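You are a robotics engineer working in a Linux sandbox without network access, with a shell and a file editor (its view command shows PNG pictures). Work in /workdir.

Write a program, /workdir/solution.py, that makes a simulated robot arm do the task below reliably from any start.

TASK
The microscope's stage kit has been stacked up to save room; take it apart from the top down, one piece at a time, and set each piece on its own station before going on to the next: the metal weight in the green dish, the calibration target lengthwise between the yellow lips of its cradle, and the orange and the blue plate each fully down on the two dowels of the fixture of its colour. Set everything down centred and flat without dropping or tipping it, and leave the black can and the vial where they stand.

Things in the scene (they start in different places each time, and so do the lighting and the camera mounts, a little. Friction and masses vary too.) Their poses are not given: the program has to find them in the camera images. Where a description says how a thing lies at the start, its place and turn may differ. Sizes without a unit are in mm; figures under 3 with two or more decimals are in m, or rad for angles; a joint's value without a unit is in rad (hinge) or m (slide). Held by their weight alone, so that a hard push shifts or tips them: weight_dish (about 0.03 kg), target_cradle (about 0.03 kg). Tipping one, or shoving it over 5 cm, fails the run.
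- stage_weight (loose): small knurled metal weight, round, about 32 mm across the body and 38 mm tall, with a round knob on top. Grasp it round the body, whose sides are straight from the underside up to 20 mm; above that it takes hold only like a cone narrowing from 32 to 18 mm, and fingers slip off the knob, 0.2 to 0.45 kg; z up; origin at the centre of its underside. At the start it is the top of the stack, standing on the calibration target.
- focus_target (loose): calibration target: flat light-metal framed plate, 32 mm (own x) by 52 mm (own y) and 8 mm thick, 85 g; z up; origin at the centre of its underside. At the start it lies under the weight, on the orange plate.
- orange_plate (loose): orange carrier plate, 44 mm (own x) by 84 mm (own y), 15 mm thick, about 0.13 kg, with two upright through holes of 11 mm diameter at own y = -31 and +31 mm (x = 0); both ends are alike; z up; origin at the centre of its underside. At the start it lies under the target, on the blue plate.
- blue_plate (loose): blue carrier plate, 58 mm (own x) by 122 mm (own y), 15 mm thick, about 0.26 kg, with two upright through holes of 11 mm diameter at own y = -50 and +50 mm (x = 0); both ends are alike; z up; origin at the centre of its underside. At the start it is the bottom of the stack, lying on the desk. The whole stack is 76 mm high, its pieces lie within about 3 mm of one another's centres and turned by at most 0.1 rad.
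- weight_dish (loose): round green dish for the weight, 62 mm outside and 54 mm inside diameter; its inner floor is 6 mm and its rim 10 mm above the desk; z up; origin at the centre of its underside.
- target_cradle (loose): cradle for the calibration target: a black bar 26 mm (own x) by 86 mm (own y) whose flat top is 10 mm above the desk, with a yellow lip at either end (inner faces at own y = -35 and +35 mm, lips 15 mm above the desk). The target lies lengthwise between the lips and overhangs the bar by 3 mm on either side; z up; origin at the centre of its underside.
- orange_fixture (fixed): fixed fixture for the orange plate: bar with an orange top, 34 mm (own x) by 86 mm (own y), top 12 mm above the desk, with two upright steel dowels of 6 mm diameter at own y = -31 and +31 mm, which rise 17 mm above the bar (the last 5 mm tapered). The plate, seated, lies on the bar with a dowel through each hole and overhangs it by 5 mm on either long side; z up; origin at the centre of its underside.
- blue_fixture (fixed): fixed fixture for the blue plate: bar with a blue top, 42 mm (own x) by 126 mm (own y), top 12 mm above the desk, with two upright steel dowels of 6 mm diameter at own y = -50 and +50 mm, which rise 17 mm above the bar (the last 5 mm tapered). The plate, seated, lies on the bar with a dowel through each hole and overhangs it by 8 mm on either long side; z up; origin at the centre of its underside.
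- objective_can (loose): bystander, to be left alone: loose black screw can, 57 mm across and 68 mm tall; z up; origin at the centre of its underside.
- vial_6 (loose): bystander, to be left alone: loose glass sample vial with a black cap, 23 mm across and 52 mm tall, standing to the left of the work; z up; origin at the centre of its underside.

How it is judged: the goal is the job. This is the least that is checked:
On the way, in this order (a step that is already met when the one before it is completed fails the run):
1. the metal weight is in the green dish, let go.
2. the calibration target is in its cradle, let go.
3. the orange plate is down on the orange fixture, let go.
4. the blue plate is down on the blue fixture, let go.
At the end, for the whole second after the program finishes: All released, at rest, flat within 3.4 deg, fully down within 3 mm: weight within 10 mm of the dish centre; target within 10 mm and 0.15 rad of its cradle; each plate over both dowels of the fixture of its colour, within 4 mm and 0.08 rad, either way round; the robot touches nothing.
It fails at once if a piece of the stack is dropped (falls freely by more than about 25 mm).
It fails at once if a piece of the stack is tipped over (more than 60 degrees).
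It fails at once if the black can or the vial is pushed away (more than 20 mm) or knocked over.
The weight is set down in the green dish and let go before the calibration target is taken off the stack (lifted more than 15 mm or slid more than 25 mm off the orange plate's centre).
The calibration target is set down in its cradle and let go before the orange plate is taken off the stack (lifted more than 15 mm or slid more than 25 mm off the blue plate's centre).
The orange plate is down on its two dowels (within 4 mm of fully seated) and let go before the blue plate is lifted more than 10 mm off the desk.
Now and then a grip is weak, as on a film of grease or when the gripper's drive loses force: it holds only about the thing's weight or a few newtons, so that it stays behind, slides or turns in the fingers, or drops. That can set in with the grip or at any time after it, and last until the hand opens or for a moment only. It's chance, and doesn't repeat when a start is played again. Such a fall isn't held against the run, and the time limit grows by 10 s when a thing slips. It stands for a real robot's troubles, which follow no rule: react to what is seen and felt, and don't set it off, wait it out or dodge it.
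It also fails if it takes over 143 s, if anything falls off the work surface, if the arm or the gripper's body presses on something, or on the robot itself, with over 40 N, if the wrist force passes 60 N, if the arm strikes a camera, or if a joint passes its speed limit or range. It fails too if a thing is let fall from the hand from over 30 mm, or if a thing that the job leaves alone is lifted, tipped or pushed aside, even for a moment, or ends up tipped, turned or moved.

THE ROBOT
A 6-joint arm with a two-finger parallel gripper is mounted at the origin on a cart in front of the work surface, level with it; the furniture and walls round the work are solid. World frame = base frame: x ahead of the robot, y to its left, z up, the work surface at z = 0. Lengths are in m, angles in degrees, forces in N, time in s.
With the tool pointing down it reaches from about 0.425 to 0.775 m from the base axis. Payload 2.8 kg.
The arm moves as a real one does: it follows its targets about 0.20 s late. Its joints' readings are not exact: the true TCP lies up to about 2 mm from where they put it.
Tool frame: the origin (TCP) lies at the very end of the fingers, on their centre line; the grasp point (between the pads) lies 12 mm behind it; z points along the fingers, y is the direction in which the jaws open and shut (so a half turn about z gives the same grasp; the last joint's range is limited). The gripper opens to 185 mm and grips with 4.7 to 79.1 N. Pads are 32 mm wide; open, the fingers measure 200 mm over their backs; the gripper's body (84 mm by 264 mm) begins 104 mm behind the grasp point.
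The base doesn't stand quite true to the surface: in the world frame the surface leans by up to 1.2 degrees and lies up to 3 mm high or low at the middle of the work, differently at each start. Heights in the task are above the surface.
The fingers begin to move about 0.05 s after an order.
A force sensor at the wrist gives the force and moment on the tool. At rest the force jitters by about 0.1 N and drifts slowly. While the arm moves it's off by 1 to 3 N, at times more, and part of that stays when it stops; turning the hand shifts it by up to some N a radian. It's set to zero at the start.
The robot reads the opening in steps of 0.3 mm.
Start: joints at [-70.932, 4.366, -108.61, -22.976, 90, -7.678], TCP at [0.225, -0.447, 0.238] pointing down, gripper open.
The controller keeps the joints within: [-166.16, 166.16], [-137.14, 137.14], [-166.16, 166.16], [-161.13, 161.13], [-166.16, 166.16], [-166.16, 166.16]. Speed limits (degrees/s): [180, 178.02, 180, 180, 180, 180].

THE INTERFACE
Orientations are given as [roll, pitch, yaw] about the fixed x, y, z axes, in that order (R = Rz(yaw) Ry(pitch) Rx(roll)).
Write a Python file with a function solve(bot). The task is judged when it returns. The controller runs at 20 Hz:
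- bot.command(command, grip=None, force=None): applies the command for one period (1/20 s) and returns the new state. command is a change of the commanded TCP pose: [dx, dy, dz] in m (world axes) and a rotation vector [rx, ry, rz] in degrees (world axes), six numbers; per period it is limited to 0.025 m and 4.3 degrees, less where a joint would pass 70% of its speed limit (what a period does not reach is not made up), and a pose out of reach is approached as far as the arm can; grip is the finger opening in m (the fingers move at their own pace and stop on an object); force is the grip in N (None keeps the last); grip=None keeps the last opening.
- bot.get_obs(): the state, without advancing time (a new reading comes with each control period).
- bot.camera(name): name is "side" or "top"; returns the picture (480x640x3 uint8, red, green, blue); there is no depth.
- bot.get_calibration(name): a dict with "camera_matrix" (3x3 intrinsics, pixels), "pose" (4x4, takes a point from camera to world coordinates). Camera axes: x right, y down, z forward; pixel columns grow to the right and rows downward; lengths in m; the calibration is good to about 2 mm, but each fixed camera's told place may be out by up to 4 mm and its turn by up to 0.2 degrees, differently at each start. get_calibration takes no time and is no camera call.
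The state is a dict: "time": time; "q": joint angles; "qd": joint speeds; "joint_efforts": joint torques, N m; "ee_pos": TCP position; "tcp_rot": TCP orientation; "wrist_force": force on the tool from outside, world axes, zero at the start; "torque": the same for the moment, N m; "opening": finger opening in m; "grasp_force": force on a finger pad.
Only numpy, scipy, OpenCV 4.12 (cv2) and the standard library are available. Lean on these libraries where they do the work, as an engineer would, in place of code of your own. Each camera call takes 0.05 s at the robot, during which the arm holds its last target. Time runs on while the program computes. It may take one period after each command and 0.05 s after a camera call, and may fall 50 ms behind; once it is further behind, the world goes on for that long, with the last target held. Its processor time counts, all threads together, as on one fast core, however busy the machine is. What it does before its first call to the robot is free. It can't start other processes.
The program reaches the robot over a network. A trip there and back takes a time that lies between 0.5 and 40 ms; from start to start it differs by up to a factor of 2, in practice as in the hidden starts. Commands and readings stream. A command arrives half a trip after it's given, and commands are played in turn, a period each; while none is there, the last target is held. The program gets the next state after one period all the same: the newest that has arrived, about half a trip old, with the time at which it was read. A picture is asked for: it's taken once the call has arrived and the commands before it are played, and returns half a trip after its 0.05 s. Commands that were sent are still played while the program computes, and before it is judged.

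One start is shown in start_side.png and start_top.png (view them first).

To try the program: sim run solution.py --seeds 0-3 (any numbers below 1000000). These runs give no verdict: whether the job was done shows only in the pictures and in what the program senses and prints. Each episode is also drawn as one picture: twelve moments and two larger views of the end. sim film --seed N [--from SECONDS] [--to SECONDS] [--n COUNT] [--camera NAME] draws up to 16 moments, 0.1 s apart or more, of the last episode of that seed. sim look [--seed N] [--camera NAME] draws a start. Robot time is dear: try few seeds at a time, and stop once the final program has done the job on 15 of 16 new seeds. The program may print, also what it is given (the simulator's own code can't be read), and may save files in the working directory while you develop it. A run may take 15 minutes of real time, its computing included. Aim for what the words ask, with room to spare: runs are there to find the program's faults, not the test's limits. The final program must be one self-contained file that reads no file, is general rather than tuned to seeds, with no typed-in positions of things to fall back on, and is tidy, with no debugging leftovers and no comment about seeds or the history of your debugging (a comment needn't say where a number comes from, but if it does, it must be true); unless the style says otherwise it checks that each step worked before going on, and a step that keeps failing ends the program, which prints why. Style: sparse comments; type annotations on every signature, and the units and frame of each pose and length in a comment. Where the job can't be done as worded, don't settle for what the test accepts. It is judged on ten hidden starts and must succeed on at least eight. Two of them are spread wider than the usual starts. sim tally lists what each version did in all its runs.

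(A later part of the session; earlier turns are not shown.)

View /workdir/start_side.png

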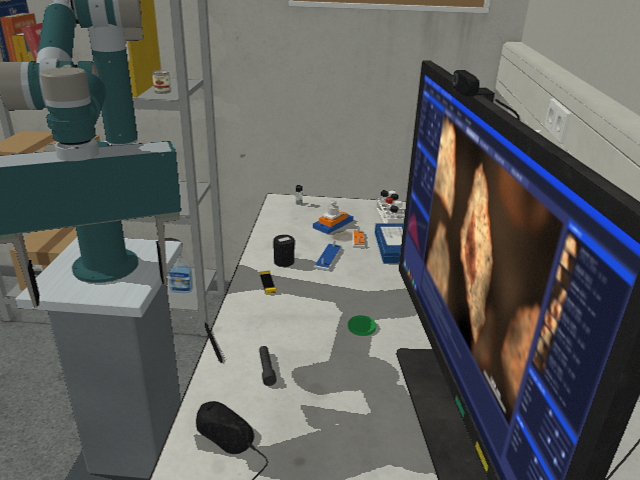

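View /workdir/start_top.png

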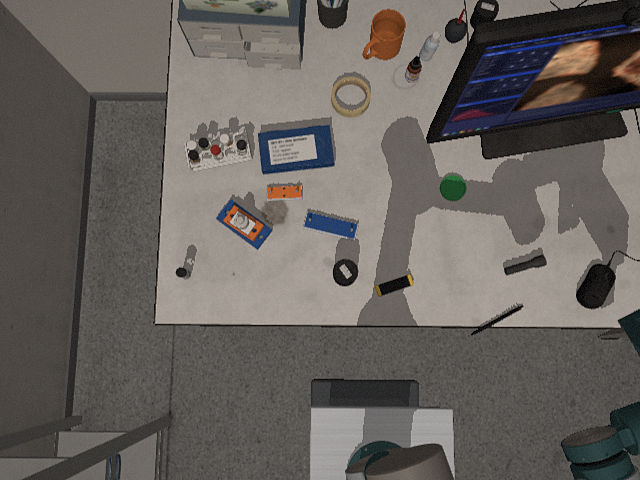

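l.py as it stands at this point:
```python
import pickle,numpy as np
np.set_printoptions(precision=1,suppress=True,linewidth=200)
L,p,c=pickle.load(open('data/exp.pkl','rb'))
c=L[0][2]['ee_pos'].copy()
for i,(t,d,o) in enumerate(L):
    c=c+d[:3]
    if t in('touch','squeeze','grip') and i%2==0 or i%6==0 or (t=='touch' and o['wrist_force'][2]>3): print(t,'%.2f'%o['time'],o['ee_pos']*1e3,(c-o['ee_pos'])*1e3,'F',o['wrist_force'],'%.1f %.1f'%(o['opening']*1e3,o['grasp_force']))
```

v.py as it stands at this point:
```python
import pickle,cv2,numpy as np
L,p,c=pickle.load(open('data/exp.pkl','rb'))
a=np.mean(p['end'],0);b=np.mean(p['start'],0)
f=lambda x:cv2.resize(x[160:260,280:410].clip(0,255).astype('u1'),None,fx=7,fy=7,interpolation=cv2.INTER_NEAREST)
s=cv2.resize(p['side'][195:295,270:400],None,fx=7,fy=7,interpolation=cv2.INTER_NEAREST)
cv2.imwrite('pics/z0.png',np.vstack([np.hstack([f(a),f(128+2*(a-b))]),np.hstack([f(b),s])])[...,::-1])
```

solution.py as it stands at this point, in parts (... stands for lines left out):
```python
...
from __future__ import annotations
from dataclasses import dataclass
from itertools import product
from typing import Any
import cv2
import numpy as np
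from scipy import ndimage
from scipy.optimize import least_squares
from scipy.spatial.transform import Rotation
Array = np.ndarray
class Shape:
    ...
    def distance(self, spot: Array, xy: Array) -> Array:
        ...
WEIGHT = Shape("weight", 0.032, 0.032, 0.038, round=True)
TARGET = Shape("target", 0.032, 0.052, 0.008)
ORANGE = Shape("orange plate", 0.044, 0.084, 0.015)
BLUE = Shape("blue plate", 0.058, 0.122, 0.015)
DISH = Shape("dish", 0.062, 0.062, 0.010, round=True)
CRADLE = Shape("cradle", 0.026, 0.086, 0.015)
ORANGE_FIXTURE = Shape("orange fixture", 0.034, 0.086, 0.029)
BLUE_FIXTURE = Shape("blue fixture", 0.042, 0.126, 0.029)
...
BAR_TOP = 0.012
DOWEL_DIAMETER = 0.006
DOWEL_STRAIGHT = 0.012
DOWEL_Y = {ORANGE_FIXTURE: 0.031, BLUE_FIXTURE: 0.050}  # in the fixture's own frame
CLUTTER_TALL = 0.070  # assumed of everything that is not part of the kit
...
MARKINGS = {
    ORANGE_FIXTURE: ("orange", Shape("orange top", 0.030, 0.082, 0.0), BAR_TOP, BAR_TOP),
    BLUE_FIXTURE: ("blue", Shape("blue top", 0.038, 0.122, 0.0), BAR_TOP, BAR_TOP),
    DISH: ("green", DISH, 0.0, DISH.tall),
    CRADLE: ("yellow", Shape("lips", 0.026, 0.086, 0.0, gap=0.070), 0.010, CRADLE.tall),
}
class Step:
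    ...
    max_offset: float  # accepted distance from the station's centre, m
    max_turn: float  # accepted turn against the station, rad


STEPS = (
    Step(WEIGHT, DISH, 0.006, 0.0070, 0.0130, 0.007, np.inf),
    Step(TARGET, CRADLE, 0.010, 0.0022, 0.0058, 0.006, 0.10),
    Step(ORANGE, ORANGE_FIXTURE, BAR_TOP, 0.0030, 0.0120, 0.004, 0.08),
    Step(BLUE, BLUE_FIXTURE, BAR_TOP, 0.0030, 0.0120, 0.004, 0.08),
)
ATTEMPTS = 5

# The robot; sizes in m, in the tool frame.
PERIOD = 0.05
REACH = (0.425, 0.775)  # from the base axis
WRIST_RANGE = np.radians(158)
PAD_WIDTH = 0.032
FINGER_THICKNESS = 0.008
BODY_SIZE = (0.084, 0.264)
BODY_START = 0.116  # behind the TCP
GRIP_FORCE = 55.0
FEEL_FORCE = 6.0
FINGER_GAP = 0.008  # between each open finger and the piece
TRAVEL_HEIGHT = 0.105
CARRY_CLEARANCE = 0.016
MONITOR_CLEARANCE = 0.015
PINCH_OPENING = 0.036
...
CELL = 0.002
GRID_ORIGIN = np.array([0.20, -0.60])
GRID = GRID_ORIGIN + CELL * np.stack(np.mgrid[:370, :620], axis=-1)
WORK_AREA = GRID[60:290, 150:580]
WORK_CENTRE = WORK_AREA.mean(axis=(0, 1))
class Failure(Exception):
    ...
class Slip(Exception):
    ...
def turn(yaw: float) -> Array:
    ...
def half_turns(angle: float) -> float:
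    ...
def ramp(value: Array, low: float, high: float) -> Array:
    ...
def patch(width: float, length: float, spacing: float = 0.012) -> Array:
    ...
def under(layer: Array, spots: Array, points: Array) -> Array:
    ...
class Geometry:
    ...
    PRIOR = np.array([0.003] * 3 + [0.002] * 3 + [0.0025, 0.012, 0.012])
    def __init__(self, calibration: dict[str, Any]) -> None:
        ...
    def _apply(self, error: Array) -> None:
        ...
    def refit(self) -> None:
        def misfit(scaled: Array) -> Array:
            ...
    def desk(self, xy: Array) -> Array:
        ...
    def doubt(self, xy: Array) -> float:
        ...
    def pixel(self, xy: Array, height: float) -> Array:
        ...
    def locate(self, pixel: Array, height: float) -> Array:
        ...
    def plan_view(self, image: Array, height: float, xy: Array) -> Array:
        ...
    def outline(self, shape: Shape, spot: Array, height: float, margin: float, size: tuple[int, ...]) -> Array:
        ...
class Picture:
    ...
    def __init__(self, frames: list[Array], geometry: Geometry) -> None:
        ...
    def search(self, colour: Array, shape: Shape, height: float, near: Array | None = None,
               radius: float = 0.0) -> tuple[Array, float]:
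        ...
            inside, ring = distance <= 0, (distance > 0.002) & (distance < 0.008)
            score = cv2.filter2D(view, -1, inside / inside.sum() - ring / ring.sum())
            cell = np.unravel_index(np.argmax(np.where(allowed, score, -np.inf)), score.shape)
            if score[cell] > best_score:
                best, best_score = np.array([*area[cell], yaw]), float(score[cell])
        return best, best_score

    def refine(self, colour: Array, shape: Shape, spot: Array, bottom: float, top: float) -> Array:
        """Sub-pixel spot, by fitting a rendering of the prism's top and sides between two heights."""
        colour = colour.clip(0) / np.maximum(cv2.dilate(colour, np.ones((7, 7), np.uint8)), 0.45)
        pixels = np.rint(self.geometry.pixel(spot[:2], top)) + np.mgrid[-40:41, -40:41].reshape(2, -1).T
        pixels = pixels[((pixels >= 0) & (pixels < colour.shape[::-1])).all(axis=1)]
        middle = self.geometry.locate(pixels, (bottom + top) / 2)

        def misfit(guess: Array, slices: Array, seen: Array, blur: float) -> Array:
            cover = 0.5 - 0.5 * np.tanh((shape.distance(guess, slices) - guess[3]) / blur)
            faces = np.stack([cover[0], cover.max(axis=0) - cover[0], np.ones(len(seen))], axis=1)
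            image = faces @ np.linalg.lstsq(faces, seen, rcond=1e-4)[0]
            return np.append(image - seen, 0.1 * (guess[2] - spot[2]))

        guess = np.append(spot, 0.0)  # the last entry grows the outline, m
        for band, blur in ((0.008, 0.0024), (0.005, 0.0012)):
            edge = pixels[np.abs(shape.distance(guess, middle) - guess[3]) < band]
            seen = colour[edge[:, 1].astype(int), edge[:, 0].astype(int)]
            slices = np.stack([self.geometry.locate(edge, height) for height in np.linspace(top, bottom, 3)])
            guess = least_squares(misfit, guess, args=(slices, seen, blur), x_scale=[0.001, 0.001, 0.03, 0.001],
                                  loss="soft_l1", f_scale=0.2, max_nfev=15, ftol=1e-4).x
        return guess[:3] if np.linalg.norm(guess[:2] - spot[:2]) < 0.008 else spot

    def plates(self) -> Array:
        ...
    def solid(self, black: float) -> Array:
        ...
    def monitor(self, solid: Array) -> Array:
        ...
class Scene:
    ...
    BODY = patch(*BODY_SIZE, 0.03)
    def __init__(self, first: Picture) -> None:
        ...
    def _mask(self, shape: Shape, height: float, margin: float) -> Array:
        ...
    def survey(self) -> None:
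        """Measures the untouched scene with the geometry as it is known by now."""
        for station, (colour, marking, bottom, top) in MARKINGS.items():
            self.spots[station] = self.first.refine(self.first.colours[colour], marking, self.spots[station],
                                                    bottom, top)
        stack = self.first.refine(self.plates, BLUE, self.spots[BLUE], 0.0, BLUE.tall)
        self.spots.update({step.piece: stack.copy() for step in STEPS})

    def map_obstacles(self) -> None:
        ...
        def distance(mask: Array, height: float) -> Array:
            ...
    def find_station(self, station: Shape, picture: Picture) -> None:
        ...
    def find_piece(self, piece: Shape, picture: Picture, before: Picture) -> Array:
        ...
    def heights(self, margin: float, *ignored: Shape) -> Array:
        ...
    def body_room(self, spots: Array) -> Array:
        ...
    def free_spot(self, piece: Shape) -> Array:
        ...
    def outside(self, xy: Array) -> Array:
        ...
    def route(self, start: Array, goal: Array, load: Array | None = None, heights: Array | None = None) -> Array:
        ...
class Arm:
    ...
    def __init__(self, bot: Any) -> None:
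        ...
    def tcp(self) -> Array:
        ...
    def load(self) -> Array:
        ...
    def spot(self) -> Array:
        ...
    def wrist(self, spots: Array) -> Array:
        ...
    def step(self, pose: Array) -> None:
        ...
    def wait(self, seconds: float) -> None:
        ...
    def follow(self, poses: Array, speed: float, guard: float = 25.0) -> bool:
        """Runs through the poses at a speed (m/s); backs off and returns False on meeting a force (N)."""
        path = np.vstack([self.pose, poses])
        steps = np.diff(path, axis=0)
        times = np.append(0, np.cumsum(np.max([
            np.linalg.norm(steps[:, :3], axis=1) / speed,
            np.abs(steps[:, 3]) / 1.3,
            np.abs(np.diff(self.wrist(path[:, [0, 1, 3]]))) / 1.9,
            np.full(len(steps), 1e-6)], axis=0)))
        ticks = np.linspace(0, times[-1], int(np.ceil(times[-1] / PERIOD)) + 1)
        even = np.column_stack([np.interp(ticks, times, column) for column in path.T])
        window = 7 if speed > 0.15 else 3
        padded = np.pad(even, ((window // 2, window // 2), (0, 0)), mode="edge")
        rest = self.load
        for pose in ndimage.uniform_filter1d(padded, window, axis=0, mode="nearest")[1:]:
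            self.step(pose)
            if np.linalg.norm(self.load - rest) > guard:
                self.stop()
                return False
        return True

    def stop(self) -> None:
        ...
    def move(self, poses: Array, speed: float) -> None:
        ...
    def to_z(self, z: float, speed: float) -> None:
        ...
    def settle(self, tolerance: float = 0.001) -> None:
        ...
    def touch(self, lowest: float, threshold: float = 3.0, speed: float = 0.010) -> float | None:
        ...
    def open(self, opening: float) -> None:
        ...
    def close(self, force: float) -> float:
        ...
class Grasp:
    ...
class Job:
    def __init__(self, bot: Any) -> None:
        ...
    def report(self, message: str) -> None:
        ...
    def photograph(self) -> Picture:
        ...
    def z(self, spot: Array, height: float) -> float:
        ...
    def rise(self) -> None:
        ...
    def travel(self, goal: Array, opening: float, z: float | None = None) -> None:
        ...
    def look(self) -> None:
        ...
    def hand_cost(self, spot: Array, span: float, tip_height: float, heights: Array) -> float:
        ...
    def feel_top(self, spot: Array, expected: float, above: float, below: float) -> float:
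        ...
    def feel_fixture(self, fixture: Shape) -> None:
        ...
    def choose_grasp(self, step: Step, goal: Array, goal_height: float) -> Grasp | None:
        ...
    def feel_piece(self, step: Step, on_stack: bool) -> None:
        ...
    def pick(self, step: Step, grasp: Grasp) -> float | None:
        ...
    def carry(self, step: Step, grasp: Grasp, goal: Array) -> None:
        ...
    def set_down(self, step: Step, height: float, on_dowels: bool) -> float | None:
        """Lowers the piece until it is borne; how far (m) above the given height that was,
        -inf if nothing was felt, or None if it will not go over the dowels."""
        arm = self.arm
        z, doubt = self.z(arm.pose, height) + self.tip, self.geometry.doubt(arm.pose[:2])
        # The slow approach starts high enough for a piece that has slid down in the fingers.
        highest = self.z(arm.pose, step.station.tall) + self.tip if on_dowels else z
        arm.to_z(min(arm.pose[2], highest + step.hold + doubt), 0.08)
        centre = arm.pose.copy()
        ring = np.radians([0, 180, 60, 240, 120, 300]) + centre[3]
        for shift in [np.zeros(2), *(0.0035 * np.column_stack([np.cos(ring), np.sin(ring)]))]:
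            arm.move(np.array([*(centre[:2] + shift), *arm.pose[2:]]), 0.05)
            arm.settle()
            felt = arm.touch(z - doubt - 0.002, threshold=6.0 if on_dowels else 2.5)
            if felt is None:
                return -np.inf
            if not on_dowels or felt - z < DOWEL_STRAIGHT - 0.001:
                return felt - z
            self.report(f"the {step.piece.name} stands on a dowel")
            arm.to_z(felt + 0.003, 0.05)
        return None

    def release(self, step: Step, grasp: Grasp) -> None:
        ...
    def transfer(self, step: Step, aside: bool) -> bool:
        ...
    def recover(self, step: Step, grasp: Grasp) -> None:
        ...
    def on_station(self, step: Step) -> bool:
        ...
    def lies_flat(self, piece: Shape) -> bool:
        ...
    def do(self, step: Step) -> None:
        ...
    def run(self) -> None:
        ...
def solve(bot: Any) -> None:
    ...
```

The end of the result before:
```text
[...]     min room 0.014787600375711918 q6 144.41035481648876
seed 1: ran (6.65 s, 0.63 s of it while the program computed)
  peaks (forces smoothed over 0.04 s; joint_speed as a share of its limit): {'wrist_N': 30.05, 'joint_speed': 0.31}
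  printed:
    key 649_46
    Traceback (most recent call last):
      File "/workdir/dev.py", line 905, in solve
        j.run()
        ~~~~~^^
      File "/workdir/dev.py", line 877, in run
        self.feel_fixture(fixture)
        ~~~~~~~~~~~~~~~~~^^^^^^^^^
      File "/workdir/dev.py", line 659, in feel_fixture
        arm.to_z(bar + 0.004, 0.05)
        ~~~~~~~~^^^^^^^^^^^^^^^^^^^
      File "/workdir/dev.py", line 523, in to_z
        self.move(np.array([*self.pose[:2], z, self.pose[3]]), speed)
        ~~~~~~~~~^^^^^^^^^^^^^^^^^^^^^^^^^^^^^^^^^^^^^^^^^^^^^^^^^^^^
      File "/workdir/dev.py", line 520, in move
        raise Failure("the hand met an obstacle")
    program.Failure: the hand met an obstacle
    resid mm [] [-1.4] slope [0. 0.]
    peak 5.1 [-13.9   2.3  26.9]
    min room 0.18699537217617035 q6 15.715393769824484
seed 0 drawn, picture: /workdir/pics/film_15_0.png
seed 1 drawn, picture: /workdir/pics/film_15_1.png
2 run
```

```bash
cd /workdir; wc -l solution.py; cat > l.py <<'E'
import pickle,numpy as np,sys
np.set_printoptions(precision=1,suppress=True,linewidth=200)
d=pickle.load(open('data/r_%s.pkl'%sys.argv[1],'rb'));L=d['log']
for k,v in d['spots'].items():print(k,v[:2]*1e3,round(np.degrees(v[2]),2))
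st=int(sys.argv[2])
for a,b in zip(sys.argv[3::2],sys.argv[4::2]):
  print()
  for i,(c,g,f,o) in enumerate(L):
    if float(a)<=o['time']<=float(b) and i%st==0: print('%.2f'%o['time'],o['ee_pos']*1e3,o['tcp_rot'],'F',o['wrist_force'],'%.1f/%.1f %.1f/%.0f'%(o['opening']*1e3,g*1e3,o['grasp_force'],f))
E
python3 l.py 542_-163 4 52 64 68 80; cat > v.py <<'E'
import pickle,cv2,numpy as np,sys
from solution import *
rows=[]
for key in sys.argv[1:]:
    d=pickle.load(open('data/r_%s.pkl'%key,'rb'));G=Geometry(d['cal']);G.levels=d['lv'];G.pinches=d['pn'];G.refit()
    a=np.mean(d['pics'][-3:],0);T=[];S=[]
    for n,h in(('dish',.01),('cradle',.015),('orange fixture',.027),('blue fixture',.027)):
        s=d['spots'][n];xy=s[:2]+(np.stack(np.mgrid[-100:100,-200:200],-1)*.0004)@turn(s[2]).T
        v=G.plan_view(a,h,xy);v[100,::4]=255;v[::4,200]=255;T.append(v)
        c=d['scal'];p=c['camera_matrix']@(np.linalg.inv(c['pose'])@[*s[:2],G.desk(s[:2])+.02,1])[:3];p=p[:2]/p[2]
        S.append(cv2.resize(cv2.getRectSubPix(d['side'],(80,40),tuple(p)),None,fx=5,fy=5,interpolation=cv2.INTER_CUBIC))
    rows+=[np.hstack(T),np.hstack(S)]
cv2.imwrite('pics/z0.png',np.vstack(rows)[...,::-1])
E
python3 v.py 542_-163
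```

View /workdir/pics/z0.png

```text
889 solution.py
orange fixture [657.4 -51.2] 9.07
blue fixture [609.1 189.1] -19.57
dish [567.6 363.8] -0.0
cradle [464.2 400.8] -20.11
blue plate [611.7 188.6] -19.6
weight [570.5 365.4] 0.0
target [466.2 400.8] -20.81
orange plate [659.6 -52. ] 8.9

52.02 [ 440.4 -255.1  145.4] [-180.     0.7  -56.9] F [-0.8  0.1  0.1] 59.9/60.0 0.0/55
52.22 [ 497.4 -203.3  120.4] [-180.     0.8  -55.1] F [0.1 1.9 0.1] 59.9/60.0 0.0/55
52.42 [ 528.9 -173.9  106.2] [-180.     0.7  -54.1] F [0.  0.7 0.6] 59.9/60.0 0.0/55
52.62 [ 540.5 -169.6   96.7] [-179.5    0.   -54. ] F [-0.3  0.4  1.8] 59.9/60.0 0.0/55
52.82 [ 541.9 -169.3   67.1] [-179.5    0.   -54. ] F [-0.6  0.2 -0.3] 59.9/60.0 0.0/55
53.02 [ 540.6 -168.5   44.6] [-179.7    0.3  -54. ] F [-0.9  0.2 -0.6] 59.9/60.0 0.0/55
53.22 [ 540.5 -167.3   40.4] [-179.6    0.3  -54. ] F [-0.5 -0.   0.3] 59.9/60.0 0.0/55
53.42 [ 540.2 -166.7   39.4] [-179.6    0.3  -53.9] F [-1.   0.4  0.3] 59.9/60.0 0.0/55
53.62 [ 539.9 -166.4   38.7] [-179.6    0.3  -53.9] F [-0.8  0.2  0.3] 59.9/60.0 0.0/55
53.82 [ 539.8 -166.3   36.4] [-179.6    0.4  -53.9] F [-1.1  0.1  0.3] 59.9/60.0 0.0/55
54.02 [ 539.6 -166.3   32.4] [-179.7    0.4  -53.9] F [-0.9  0.3  0.4] 59.9/60.0 0.0/55
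54.22 [ 539.7 -166.2   28.5] [-179.7    0.4  -53.9] F [-0.8  0.3  0.1] 59.9/60.0 0.0/55
54.42 [ 539.7 -166.3   24.5] [-179.7    0.4  -53.9] F [-0.6  0.4  0.4] 59.9/60.0 0.0/55
54.62 [ 539.6 -166.2   20.6] [-179.7    0.4  -53.9] F [-0.7  0.1  0.2] 59.9/60.0 0.0/55
54.82 [ 539.6 -166.2   18.6] [-179.7    0.4  -53.9] F [-0.8  0.2  0.3] 59.9/60.0 0.0/55
55.02 [ 539.7 -166.3   18.6] [-179.6    0.4  -53.9] F [-1.   0.2  0.1] 59.9/60.0 0.0/55
55.22 [ 539.7 -166.3   18.5] [-179.6    0.4  -53.9] F [-1.   0.3  0. ] 59.9/60.0 0.0/55
55.42 [ 539.7 -166.3   18.5] [-179.6    0.4  -53.9] F [-1.   0.4  0.2] 59.9/56.0 0.0/6
55.62 [ 539.7 -166.2   18.4] [-179.7    0.4  -53.9] F [-0.9  0.4  0.3] 47.4/40.0 0.0/6
55.82 [ 539.7 -166.3   18.5] [-179.6    0.4  -53.9] F [-0.9  0.3  0.3] 43.7/0.0 55.0/55
56.02 [ 539.7 -166.3   18.5] [-179.6    0.4  -53.9] F [-0.9  0.2  0.3] 43.7/0.0 55.0/55
56.22 [ 539.7 -166.2   18.5] [-179.6    0.4  -53.9] F [-0.9  0.4  0.3] 43.7/0.0 55.0/55
56.42 [ 537.9 -165.5   21.3] [-179.8    0.7  -53.9] F [-0.8  0.1 -1.8] 43.7/0.0 55.0/55
56.62 [ 538.  -165.3   31.4] [-179.7    0.5  -54. ] F [-0.8 -0.2 -1.3] 43.7/0.0 55.0/55
56.82 [ 542.1 -156.5   34.5] [-179.7    0.4  -55.6] F [-0.7 -1.2 -1.2] 43.7/0.0 55.0/55
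57.02 [ 552.2 -130.8   36.4] [-179.7    0.4  -59.7] F [-1.3  0.5 -1.5] 43.7/0.0 55.0/55
57.22 [ 570.4 -101.    42.7] [-179.6    0.4  -65.1] F [-0.4  0.1 -2.3] 43.7/0.0 55.0/55
57.42 [596.6 -77.5  50. ] [-179.6    0.4  -70.8] F [ 0.4  0.2 -1. ] 43.7/0.0 55.0/55
57.62 [628.6 -61.9  52.8] [-179.6    0.4  -76.2] F [ 1.4  0.2 -2.3] 43.7/0.0 55.0/55
57.82 [651.  -54.   53.2] [-179.7    0.4  -79.7] F [ 2.3 -0.2 -1. ] 43.7/0.0 55.0/55
58.02 [656.5 -52.3  50.4] [-179.8    0.5  -80.7] F [ 1.7  0.  -1.5] 43.7/0.0 55.0/55
58.22 [657.2 -52.3  48.8] [-179.9    0.5  -80.9] F [ 1.4 -0.4 -1.4] 43.7/0.0 55.0/55
58.42 [657.5 -52.2  48.5] [-179.9    0.5  -80.9] F [ 1.6 -0.2 -1.4] 43.7/0.0 55.0/55
58.62 [657.6 -52.1  48.4] [-179.9    0.5  -80.9] F [ 1.4 -0.4 -1.5] 43.7/0.0 55.0/55
58.82 [657.3 -52.   47.5] [-180.     0.5  -80.9] F [ 1.6 -0.1 -1.2] 43.7/0.0 55.0/55
59.02 [657.2 -52.   45.6] [180.    0.5 -80.9] F [ 1.5 -0.3 -1.2] 43.7/0.0 55.0/55
59.22 [658.5 -52.3  44.6] [-179.9    0.5  -80.9] F [ 1.5 -0.4 -1.4] 43.7/0.0 55.0/55
59.42 [659.2 -52.4  43.2] [-179.7    0.4  -80.9] F [ 1.8 -0.3 -1.3] 43.7/0.0 55.0/55
59.62 [658.  -52.2  40.2] [-179.9    0.5  -80.9] F [ 1.6 -0.4 -1.6] 43.7/0.0 55.0/55
59.82 [657.8 -52.2  38. ] [-179.9    0.5  -80.9] F [ 1.3 -0.3 -1.5] 43.7/0.0 55.0/55
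60.02 [657.6 -52.1  35.9] [-179.9    0.5  -80.9] F [ 1.8 -0.3 -1.8] 43.7/0.0 55.0/55
60.22 [657.6 -52.1  33.9] [-179.9    0.5  -80.9] F [ 1.4 -0.1 -1.3] 43.7/0.0 55.0/55
60.42 [657.6 -52.1  31.9] [-179.9    0.5  -80.9] F [ 1.3 -0.4 -1.5] 43.7/0.0 55.0/55
60.62 [657.6 -52.1  29.9] [-179.9    0.5  -80.9] F [ 1.6 -0.4 -1.6] 43.7/0.0 55.0/55
60.82 [657.6 -52.1  27.9] [-179.9    0.5  -80.9] F [ 1.7 -0.4 -1.6] 43.7/0.0 55.0/55
61.02 [657.6 -52.1  25.9] [-179.9    0.5  -80.9] F [ 1.8 -0.6 -1.4] 43.7/0.0 55.0/55
61.22 [657.6 -52.1  23.9] [-179.9    0.5  -80.9] F [ 1.5 -0.4 -1.4] 43.7/0.0 55.0/55
61.42 [657.6 -52.1  21.9] [-179.9    0.5  -80.9] F [ 1.4 -0.2 -1.2] 43.7/0.0 55.0/55
61.62 [657.6 -52.1  19.9] [-179.9    0.5  -80.9] F [ 1.4 -0.1 -1.7] 43.7/0.0 55.0/55
61.82 [657.6 -52.1  17.9] [-179.9    0.5  -80.9] F [ 1.5 -0.3 -1.5] 43.7/0.0 55.0/55
62.02 [658.1 -52.2  16.5] [-179.8    0.5  -80.9] F [ 0.4 -0.1  5.1] 43.7/0.0 55.0/55
62.22 [658.5 -52.3  16.3] [-179.7    0.4  -80.9] F [ 1.7 -0.4  0.8] 52.7/60.0 0.0/55
62.42 [657.1 -52.   15.3] [180.    0.5 -80.9] F [ 1.3 -0.2  0. ] 59.9/60.0 0.0/55
62.62 [656.9 -52.   17.3] [180.    0.5 -80.9] F [ 1.7 -0.2 -0.2] 59.9/60.0 0.0/55
62.82 [655.9 -51.8  24. ] [179.9   0.6 -80.9] F [ 1.9 -0.5  0.2] 59.9/60.0 0.0/55
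63.02 [656.3 -51.9  32.4] [179.9   0.5 -80.9] F [ 1.4 -0.4 -0.3] 59.9/60.0 0.0/55
63.22 [656.4 -51.8  51.3] [179.8   0.6 -80.9] F [ 2.1 -0.1 -1.7] 59.9/60.0 0.0/55
63.42 [658.1 -52.2  86.5] [-179.8    0.5  -80.9] F [ 1.6 -0.5  0.9] 59.9/60.0 0.0/55
63.62 [657.3 -52.  106.4] [-179.5    0.4  -80.9] F [ 3.7 -0.8  0.9] 59.9/60.0 0.0/55
63.82 [623.8 -48.4 112.8] [-179.9    0.5  -80. ] F [ 3.6  0.5 -1.3] 59.9/60.0 0.0/55

68.15 [ 541.6 -165.1   25.3] [-179.6    0.3  -55.3] F [-0.7  0.1  0.3] 73.9/74.0 0.0/55
68.35 [ 541.2 -164.4   24.3] [-179.6    0.3  -55.3] F [-0.7  0.3  0.1] 73.9/74.0 0.0/55
68.55 [ 541.  -164.3   23.5] [-179.6    0.4  -55.3] F [-0.7 -0.1  0.4] 73.9/74.0 0.0/55
68.75 [ 540.9 -164.2   20.6] [-179.7    0.4  -55.3] F [-0.6  0.4  0.3] 73.9/74.0 0.0/55
68.95 [ 540.7 -164.2   16.8] [-179.7    0.4  -55.3] F [-0.9  0.2  0.4] 73.9/74.0 0.0/55
69.15 [ 540.8 -164.2   13.1] [-179.7    0.4  -55.3] F [-0.5  0.2  0.3] 73.9/74.0 0.0/55
69.35 [ 540.8 -164.2    9.3] [-179.7    0.4  -55.3] F [-1.1  0.4  0.2] 73.9/74.0 0.0/55
69.55 [ 540.8 -164.1    5.5] [-179.7    0.4  -55.3] F [-0.6  0.3  0.2] 73.9/74.0 0.0/55
69.75 [ 540.7 -164.1    3.7] [-179.7    0.4  -55.3] F [-0.6  0.1  0.1] 73.9/74.0 0.0/55
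69.95 [ 540.8 -164.2    3.6] [-179.7    0.4  -55.3] F [-0.7  0.3  0.3] 73.9/74.0 0.0/55
70.15 [ 540.8 -164.2    3.6] [-179.7    0.4  -55.3] F [-0.7  0.3  0.2] 73.9/74.0 0.0/55
70.35 [ 540.8 -164.2    3.5] [-179.7    0.4  -55.3] F [-0.7  0.3  0.2] 73.9/70.0 0.0/6
70.55 [ 540.8 -164.2    3.5] [-179.7    0.4  -55.3] F [-0.6  0.2  0.3] 61.5/54.0 0.0/6
70.75 [ 540.8 -164.2    3.4] [-179.7    0.4  -55.3] F [-0.7  0.1  0.4] 57.7/0.0 55.0/55
70.95 [ 540.8 -164.2    3.5] [-179.7    0.4  -55.3] F [-0.8  0.2  0.4] 57.7/0.0 55.0/55
71.15 [ 540.8 -164.2    3.5] [-179.7    0.4  -55.3] F [-0.6  0.3  0.4] 57.7/0.0 55.0/55
71.35 [ 539.3 -163.5    6.7] [-179.8    0.6  -55.3] F [-0.8  1.1 -2.9] 57.7/0.0 55.0/55
71.55 [ 538.5 -163.1   18.2] [-179.8    0.6  -55.3] F [-1.   0.5 -2.4] 57.7/0.0 55.0/55
71.75 [ 540.7 -161.    25.1] [-179.7    0.4  -56. ] F [-0.8 -0.6 -1.8] 57.7/0.0 55.0/55
71.95 [ 546.5 -142.5   27.1] [-179.6    0.3  -59. ] F [-0.4 -0.6 -2.5] 57.7/0.0 55.0/55
72.15 [ 554.4 -108.2   28.2] [-179.6    0.3  -64.2] F [ 0.   0.3 -2.7] 57.7/0.0 55.0/55
72.35 [560.3 -69.4  28. ] [-179.7    0.4  -70. ] F [ 1.2 -1.4 -2.9] 57.7/0.0 55.0/55
72.55 [565.8 -30.9  29. ] [-180.     0.5  -75.9] F [ 1.5  0.8 -2.3] 57.7/0.0 55.0/55
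72.75 [572.7   5.8  37.5] [179.9   0.5 -81.5] F [ 2.2 -0.7 -3.1] 57.7/0.0 55.0/55
72.95 [580.4  42.2  47.7] [179.9   0.5 -87.2] F [ 1.  -0.9 -2.7] 57.7/0.0 55.0/55
73.15 [589.   80.1  54.4] [-179.8    0.5  -93. ] F [ 2.4 -0.9 -1.8] 57.7/0.0 55.0/55
73.35 [596.1 118.7  54.9] [-179.9    0.5  -98.9] F [ 2.4 -2.8 -2.4] 57.7/0.0 55.0/55
73.55 [603.3 156.2  55.4] [-180.     0.6 -104.6] F [ 3.4 -1.4 -2.5] 57.7/0.0 55.0/55
73.75 [607.9 181.   55.8] [ 180.     0.6 -108.2] F [ 3.6 -0.5 -2.3] 57.7/0.0 55.0/55
73.95 [608.9 187.3  53.3] [ 179.9    0.5 -109.3] F [ 3.7 -1.7 -2.3] 57.7/0.0 55.0/55
74.15 [608.9 187.7  51.4] [ 179.8    0.5 -109.6] F [ 3.5 -2.4 -2.1] 57.7/0.0 55.0/55
74.35 [609.  187.9  51.2] [ 179.8    0.5 -109.6] F [ 3.5 -2.2 -2.2] 57.7/0.0 55.0/55
74.55 [608.9 188.1  50.9] [ 179.7    0.5 -109.6] F [ 3.3 -2.1 -1.8] 57.7/0.0 55.0/55
74.75 [608.3 188.1  49. ] [ 179.6    0.4 -109.6] F [ 3.2 -2.2 -2.7] 57.7/0.0 55.0/55
74.95 [609.6 188.3  48.1] [ 179.8    0.5 -109.6] F [ 3.4 -2.1 -2.4] 57.7/0.0 55.0/55
75.15 [610.5 188.5  46.8] [ 179.9    0.6 -109.6] F [ 3.6 -1.9 -2.3] 57.7/0.0 55.0/55
75.35 [609.9 188.4  44.3] [ 179.9    0.5 -109.6] F [ 3.3 -2.  -2.2] 57.7/0.0 55.0/55
75.55 [609.3 188.3  41.8] [ 179.8    0.5 -109.6] F [ 3.7 -1.9 -2.3] 57.7/0.0 55.0/55
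75.75 [609.2 188.3  39.7] [ 179.8    0.5 -109.6] F [ 3.3 -2.2 -2.1] 57.7/0.0 55.0/55
75.95 [609.1 188.2  37.7] [ 179.8    0.5 -109.6] F [ 3.5 -2.1 -2.2] 57.7/0.0 55.0/55
76.15 [609.1 188.3  35.7] [ 179.8    0.5 -109.6] F [ 3.7 -2.  -2.2] 57.7/0.0 55.0/55
76.35 [609.1 188.3  33.7] [ 179.8    0.5 -109.6] F [ 3.7 -2.  -2.1] 57.7/0.0 55.0/55
76.55 [609.1 188.3  31.7] [ 179.8    0.5 -109.6] F [ 3.5 -1.9 -2.3] 57.7/0.0 55.0/55
76.75 [609.  188.2  29.6] [ 179.8    0.5 -109.6] F [ 3.5 -2.1 -2.2] 57.7/0.0 55.0/55
76.95 [609.1 188.3  27.6] [ 179.8    0.5 -109.6] F [ 3.4 -1.9 -2.3] 57.7/0.0 55.0/55
77.15 [609.1 188.3  25.6] [ 179.8    0.5 -109.6] F [ 3.5 -1.9 -2.2] 57.7/0.0 55.0/55
77.35 [609.  188.2  23.6] [ 179.8    0.5 -109.6] F [ 3.7 -2.  -1.9] 57.7/0.0 55.0/55
77.55 [609.1 188.3  21.6] [ 179.8    0.5 -109.6] F [ 3.5 -2.1 -2.2] 57.7/0.0 55.0/55
77.75 [609.1 188.1  19.7] [ 179.8    0.5 -109.6] F [ 3.8 -2.3 -2.2] 57.7/0.0 55.0/55
77.95 [610.2 188.3  19.2] [ 180.     0.6 -109.6] F [ 1.9 -2.4  9. ] 57.7/74.0 55.0/55
78.15 [609.4 188.2  18.5] [ 179.8    0.5 -109.6] F [ 3.4 -1.9  0.5] 73.0/74.0 0.0/55
78.35 [608.7 188.   19.1] [ 179.7    0.4 -109.6] F [ 3.5 -1.9  0.3] 73.9/74.0 0.0/55
78.55 [607.7 187.9  23.3] [ 179.6    0.4 -109.6] F [ 3.5 -2.6  0.3] 73.9/74.0 0.0/55
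78.75 [607.4 187.8  32.5] [ 179.6    0.4 -109.6] F [ 3.4 -1.7  0.4] 73.9/74.0 0.0/55
78.95 [607.7 187.8  47. ] [ 179.6    0.3 -109.6] F [ 3.3 -1.7 -0.6] 73.9/74.0 0.0/55
79.15 [609.  188.1  80.6] [ 179.8    0.4 -109.6] F [ 3.3 -1.5 -0.1] 73.9/74.0 0.0/55
79.35 [609.5 188.2 105.2] [ 180.     0.6 -109.6] F [ 4.2 -2.1  1.1] 73.9/74.0 0.0/55
79.55 [597.4 171.1 113.3] [ 179.8    0.5 -107.7] F [ 4.4 -0.4 -0.3] 73.9/74.0 0.0/55
79.75 [564.8 114.8 125.1] [ 179.7    0.4 -103.7] F [ 3.4 -0.5  0. ] 73.9/74.0 0.0/55
79.95 [522.1  41.8 140.6] [179.7   0.5 -98.6] F [ 3.5  0.4 -0.5] 73.9/74.0 0.0/55
[ WARN:0@0.391] global loadsave.cpp:1063 imwrite_ Unsupported depth image for selected encoder is fallbacked to CV_8U.
```

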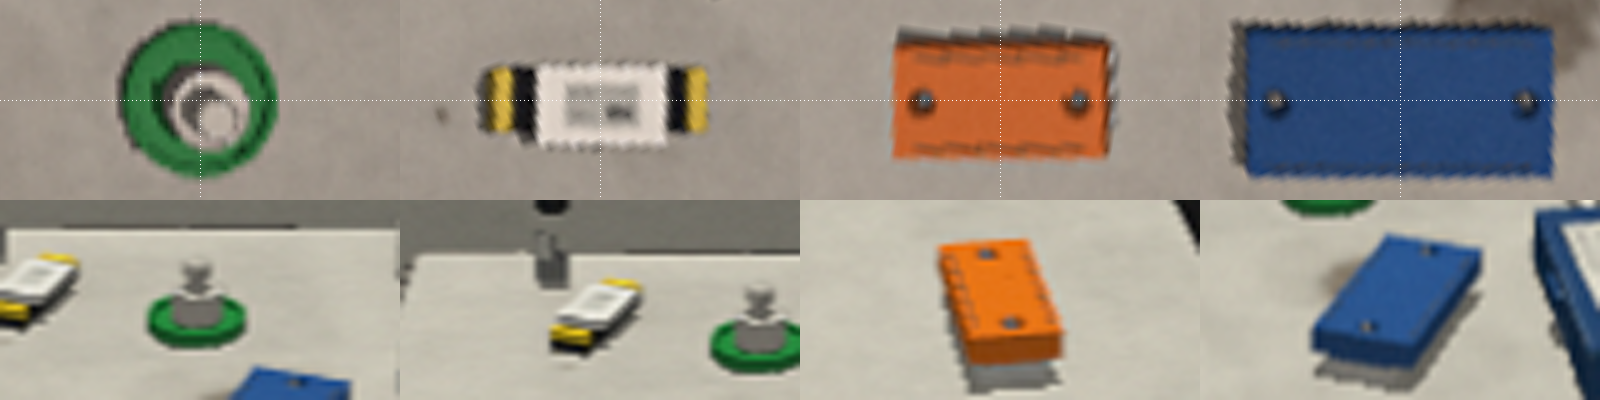

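```bash
cd /workdir; cat > t2.py <<'E'
import pickle,cv2,numpy as np,sys
from solution import *
np.set_printoptions(precision=1,suppress=True,linewidth=200)
d=pickle.load(open('data/r_542_-163.pkl','rb'));G=Geometry(d['cal']);G.levels=d['lv'];G.pinches=d['pn'];G.refit()
P=Picture(d['pics'][-3:],G)
for n,sh,c in(('orange fixture',ORANGE,'orange'),('blue fixture',BLUE,'blue')):
    s=d['spots'][n]
    xs=np.arange(-sh.width/2-.010,sh.width/2+.008,.001);ys=np.linspace(-.02,.02,41)
    xy=s[:2]+np.stack(np.meshgrid(xs,ys,indexing='ij'),-1)@turn(s[2]).T
    v=G.plan_view(P.colours[c],.027,xy).mean(1);w=G.plan_view(P.rgb,.027,xy).mean(1)
    for i in list(range(0,17))+list(range(-13,0)):print('%.0f %.2f'%(xs[i]*1e3,v[i]),(w[i]*100).round())
    print((P.refine(P.colours[c],sh,s,.012,.027)-s)*1e3)
E
python3 t2.py
```

```text
-32 -0.00 [102. 102. 102.]
-31 -0.00 [102. 102. 102.]
-30 -0.01 [99. 99. 99.]
-29 -0.02 [90. 90. 91.]
-28 -0.03 [78. 79. 81.]
-27 -0.03 [66. 67. 68.]
-26 0.03 [56. 55. 55.]
-25 0.15 [50. 45. 42.]
-24 0.32 [50. 38. 32.]
-23 0.56 [54. 34. 23.]
-22 0.91 [69. 36. 19.]
-21 1.23 [89. 45. 21.]
-20 1.39 [103.  53.  26.]
-19 1.34 [104.  57.  31.]
-18 1.20 [100.  57.  33.]
-17 1.15 [97. 57. 34.]
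-16 1.20 [100.  57.  34.]
17 1.39 [108.  59.  32.]
18 1.20 [98. 55. 31.]
19 1.16 [94. 53. 30.]
20 1.24 [97. 54. 29.]
21 1.29 [103.  58.  32.]
22 1.13 [108.  67.  45.]
23 0.83 [110.  79.  64.]
24 0.47 [107.  89.  81.]
25 0.19 [102.  95.  93.]
26 0.02 [99. 99. 99.]
27 -0.04 [ 98. 100. 101.]
28 -0.04 [ 98. 100. 101.]
29 -0.02 [ 99.  99. 100.]
[ 0.5 -0.1 -1.5]
-39 -0.00 [93. 93. 93.]
-38 -0.00 [94. 93. 93.]
-37 -0.00 [94. 94. 93.]
-36 -0.00 [94. 94. 94.]
-35 -0.00 [96. 95. 95.]
-34 -0.00 [97. 96. 96.]
-33 -0.01 [94. 94. 92.]
-32 -0.01 [85. 84. 83.]
-31 0.02 [70. 69. 70.]
-30 0.13 [49. 51. 54.]
-29 0.41 [28. 34. 45.]
-28 0.80 [16. 28. 48.]
-27 1.12 [15. 32. 60.]
-26 1.24 [19. 38. 69.]
-25 1.17 [25. 42. 71.]
-24 1.04 [28. 43. 70.]
-23 1.00 [29. 44. 69.]
25 1.18 [26. 43. 73.]
26 1.03 [27. 42. 68.]
27 1.04 [25. 40. 67.]
28 1.12 [24. 40. 69.]
29 1.09 [30. 46. 74.]
30 0.86 [47. 59. 81.]
31 0.49 [68. 75. 89.]
32 0.19 [85. 87. 93.]
33 0.05 [94. 95. 96.]
34 0.01 [99. 99. 98.]
35 0.00 [100.  99.  98.]
36 -0.00 [98. 98. 97.]
37 -0.00 [97. 97. 97.]
[ 0.9 -0.5 -1.3]
```

```bash
cd /workdir; cat > t2.py <<'E'
import pickle,cv2,numpy as np,sys
from solution import *
np.set_printoptions(precision=1,suppress=True,linewidth=200)
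d=pickle.load(open('data/r_542_-163.pkl','rb'));G=Geometry(d['cal']);G.levels=d['lv'];G.pinches=d['pn'];G.refit()
P=Picture(d['pics'][-3:],G)
for n,sh,c in(('orange fixture',ORANGE,'orange'),('blue fixture',BLUE,'blue')):
    s=d['spots'][n]
    for e in([0,0,0],[.002,0,.05],[.003,.001,-.05],[-.002,.002,.03],[.001,-.001,0]):
        print((P.refine(P.colours[c],sh,s+e,.012,.027)-s)*1e3)
    print((P.search(P.colours[c],sh,.0195,s,.09)[0]-s)*1e3)
E
python3 t2.py
```

```text
[ 0.5 -0.1 -1.5]
[ 2.2 -0.8 -3.4]
[ 2.2 -0.8 -3.4]
[ 0.5 -0.1 -1.5]
[ 0.5 -0.1 -1.5]
[  2.    0.  -27.5]
[ 0.9 -0.5 -1.3]
[ 2.6 -0.4 -0.5]
[ 2.6 -0.4 -0.5]
[ 0.9 -0.5 -1.3]
[ 0.9 -0.5 -1.3]
[  2.    0.  -51.1]
```

```bash
cd /workdir; cat > ed.py <<'E'
s=open('solution.py').read()
def rep(a,b):
    global s
    assert s.count(a)==1,a
    s=s.replace(a,b)
def save(): open('solution.py','w').write(s); open('dev.py','w').write(s+open('wrap.txt').read())
E
python3 - <<'E'
from ed import *
rep('''    def refine(self, colour: Array, shape: Shape, spot: Array, bottom: float, top: float) -> Array:
        """Sub-pixel spot, by fitting a rendering of the prism's top and sides between two heights."""''','''    def refine(self, colour: Array, shape: Shape, spot: Array, bottom: float, top: float,
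               shade: float = 0.6) -> Array:
        """Sub-pixel spot, by fitting a rendering of the prism between two heights (m),
        whose sides show `shade` times as strongly as its top."""''')
rep("faces = np.stack([cover[0], cover.max(axis=0) - cover[0], np.ones(len(seen))], axis=1)","faces = np.column_stack([cover[0] + shade * (cover.max(axis=0) - cover[0]), np.ones(len(seen))])")
rep("self.spots[BLUE], 0.0, BLUE.tall)","self.spots[BLUE], 0.0, BLUE.tall, shade=1.0)")
rep("if np.linalg.norm(self.load - rest) > guard:","if np.linalg.norm(self.load - rest) > guard and np.linalg.norm(self.load) > np.linalg.norm(rest):")
rep("arm.to_z(felt + 0.003, 0.05)","arm.to_z(felt + 0.005, 0.05)")
rep("0.0120, 0.004, 0.08),\n    Step(BLUE, BLUE_FIXTURE, BAR_TOP, 0.0030, 0.0120, 0.004, 0.08)","0.0120, 0.004, 0.08),\n    Step(BLUE, BLUE_FIXTURE, BAR_TOP, 0.0030, 0.0120, 0.004, 0.08)")
save()
E
python3 t2.py; sim run dev.py --seeds 1-4
```

```text
[ 1.4 -0.5 -0.9]
[ 1.4 -0.5 -0.9]
[ 1.4 -0.5 -0.9]
[ 1.4 -0.5 -0.9]
[ 1.4 -0.5 -0.9]
[  2.    0.  -27.5]
[ 1.8 -0.5 -0.3]
[ 1.8 -0.5 -0.3]
[ 1.8 -0.5 -0.3]
[ 1.8 -0.5 -0.3]
[ 1.8 -0.5 -0.3]
[  2.    0.  -51.1]
seed 1: stopped at 84.74 s: the force at the wrist passed 60 N (84.74 s, 0.83 s of it while the program computed)
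  peaks (forces smoothed over 0.04 s; joint_speed as a share of its limit): {'wrist_N': 63.24, 'joint_speed': 0.55}
  printed:
    key 649_46
       9.8 s  felt the blue fixture
      18.8 s  felt the orange fixture
      32.1 s  set the weight down, -0.2 mm from the expected height
      35.2 s  the weight is on the dish, 5.5 mm off centre
      43.2 s  the target slipped
      58.7 s  set the target down, -0.2 mm from the expected height
      69.4 s  putting the target aside to grip it afresh
      72.5 s  missed the target
      83.3 s  putting the target aside to grip it afresh
seed 2: ran (87.43 s, 1.07 s of it while the program computed)
  peaks (forces smoothed over 0.04 s; joint_speed as a share of its limit): {'wrist_N': 34.74, 'joint_speed': 0.5}
  printed:
    key 591_323
      10.2 s  felt the orange fixture
      18.6 s  felt the blue fixture
      31.5 s  set the weight down, -0.5 mm from the expected height
      33.6 s  the weight is on the dish, 4.3 mm off centre
      45.5 s  set the target down, -inf mm from the expected height
      53.2 s  the target is on the cradle, 1.0 mm off centre
      66.6 s  set the orange plate down, -0.3 mm from the expected height
      69.1 s  the orange plate is on the orange fixture, 2.2 mm off centre
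      82.5 s  set the blue plate down, -0.1 mm from the expected height
      85.4 s  the blue plate is on the blue fixture, 1.5 mm off centre
      86.0 s  all four pieces are on their stations
    resid mm [-0.0, -0.0, 0.1, 0.1] [0.1, -0.1, -0.0] slope [0.0022 0.0127]
    peak 5.4 [-17.6  -0.5  31.6]
    min room 0.013181399554014206 q6 132.549950072159
seed 3: ran (78.45 s, 0.96 s of it while the program computed)
  peaks (forces smoothed over 0.04 s; joint_speed as a share of its limit): {'wrist_N': 27.71, 'joint_speed': 0.57}
  printed:
    key 507_20
      10.1 s  felt the orange fixture
      19.7 s  felt the blue fixture
      30.8 s  set the weight down, +3.0 mm from the expected height
      33.1 s  the weight is on the dish, 1.4 mm off centre
      43.8 s  set the target down, -0.9 mm from the expected height
      46.9 s  the target is on the cradle, 1.0 mm off centre
      59.1 s  set the orange plate down, +0.2 mm from the expected height
      61.8 s  the orange plate is on the orange fixture, 0.9 mm off centre
      74.3 s  set the blue plate down, -0.1 mm from the expected height
      76.5 s  the blue plate is on the blue fixture, 1.6 mm off centre
      77.0 s  all four pieces are on their stations
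    resid mm [0.2, -0.2, -0.3, 0.1] [-0.2, 0.0, 0.3] slope [0.0147 0.0084]
    peak 15.0 [-15.6   3.6  23.8]
    min room 0.015593800693750381 q6 114.74847434070723
seed 4: stopped at 57.33 s: the force at the wrist passed 60 N (57.33 s, 0.7 s of it while the program computed)
  peaks (forces smoothed over 0.04 s; joint_speed as a share of its limit): {'wrist_N': 64.71, 'joint_speed': 0.61}
  printed:
    key 683_-59
      10.5 s  felt the blue fixture
      19.2 s  felt the orange fixture
      32.2 s  set the weight down, +0.4 mm from the expected height
      34.3 s  the weight is on the dish, 1.3 mm off centre
      45.3 s  set the target down, +0.4 mm from the expected height
      56.0 s  putting the target aside to grip it afresh
seed 1 drawn, picture: /workdir/pics/film_19_1.png
seed 2 drawn, picture: /workdir/pics/film_19_2.png
seed 3 drawn, picture: /workdir/pics/film_19_3.png
seed 4 drawn, picture: /workdir/pics/film_19_4.png
4 run
```

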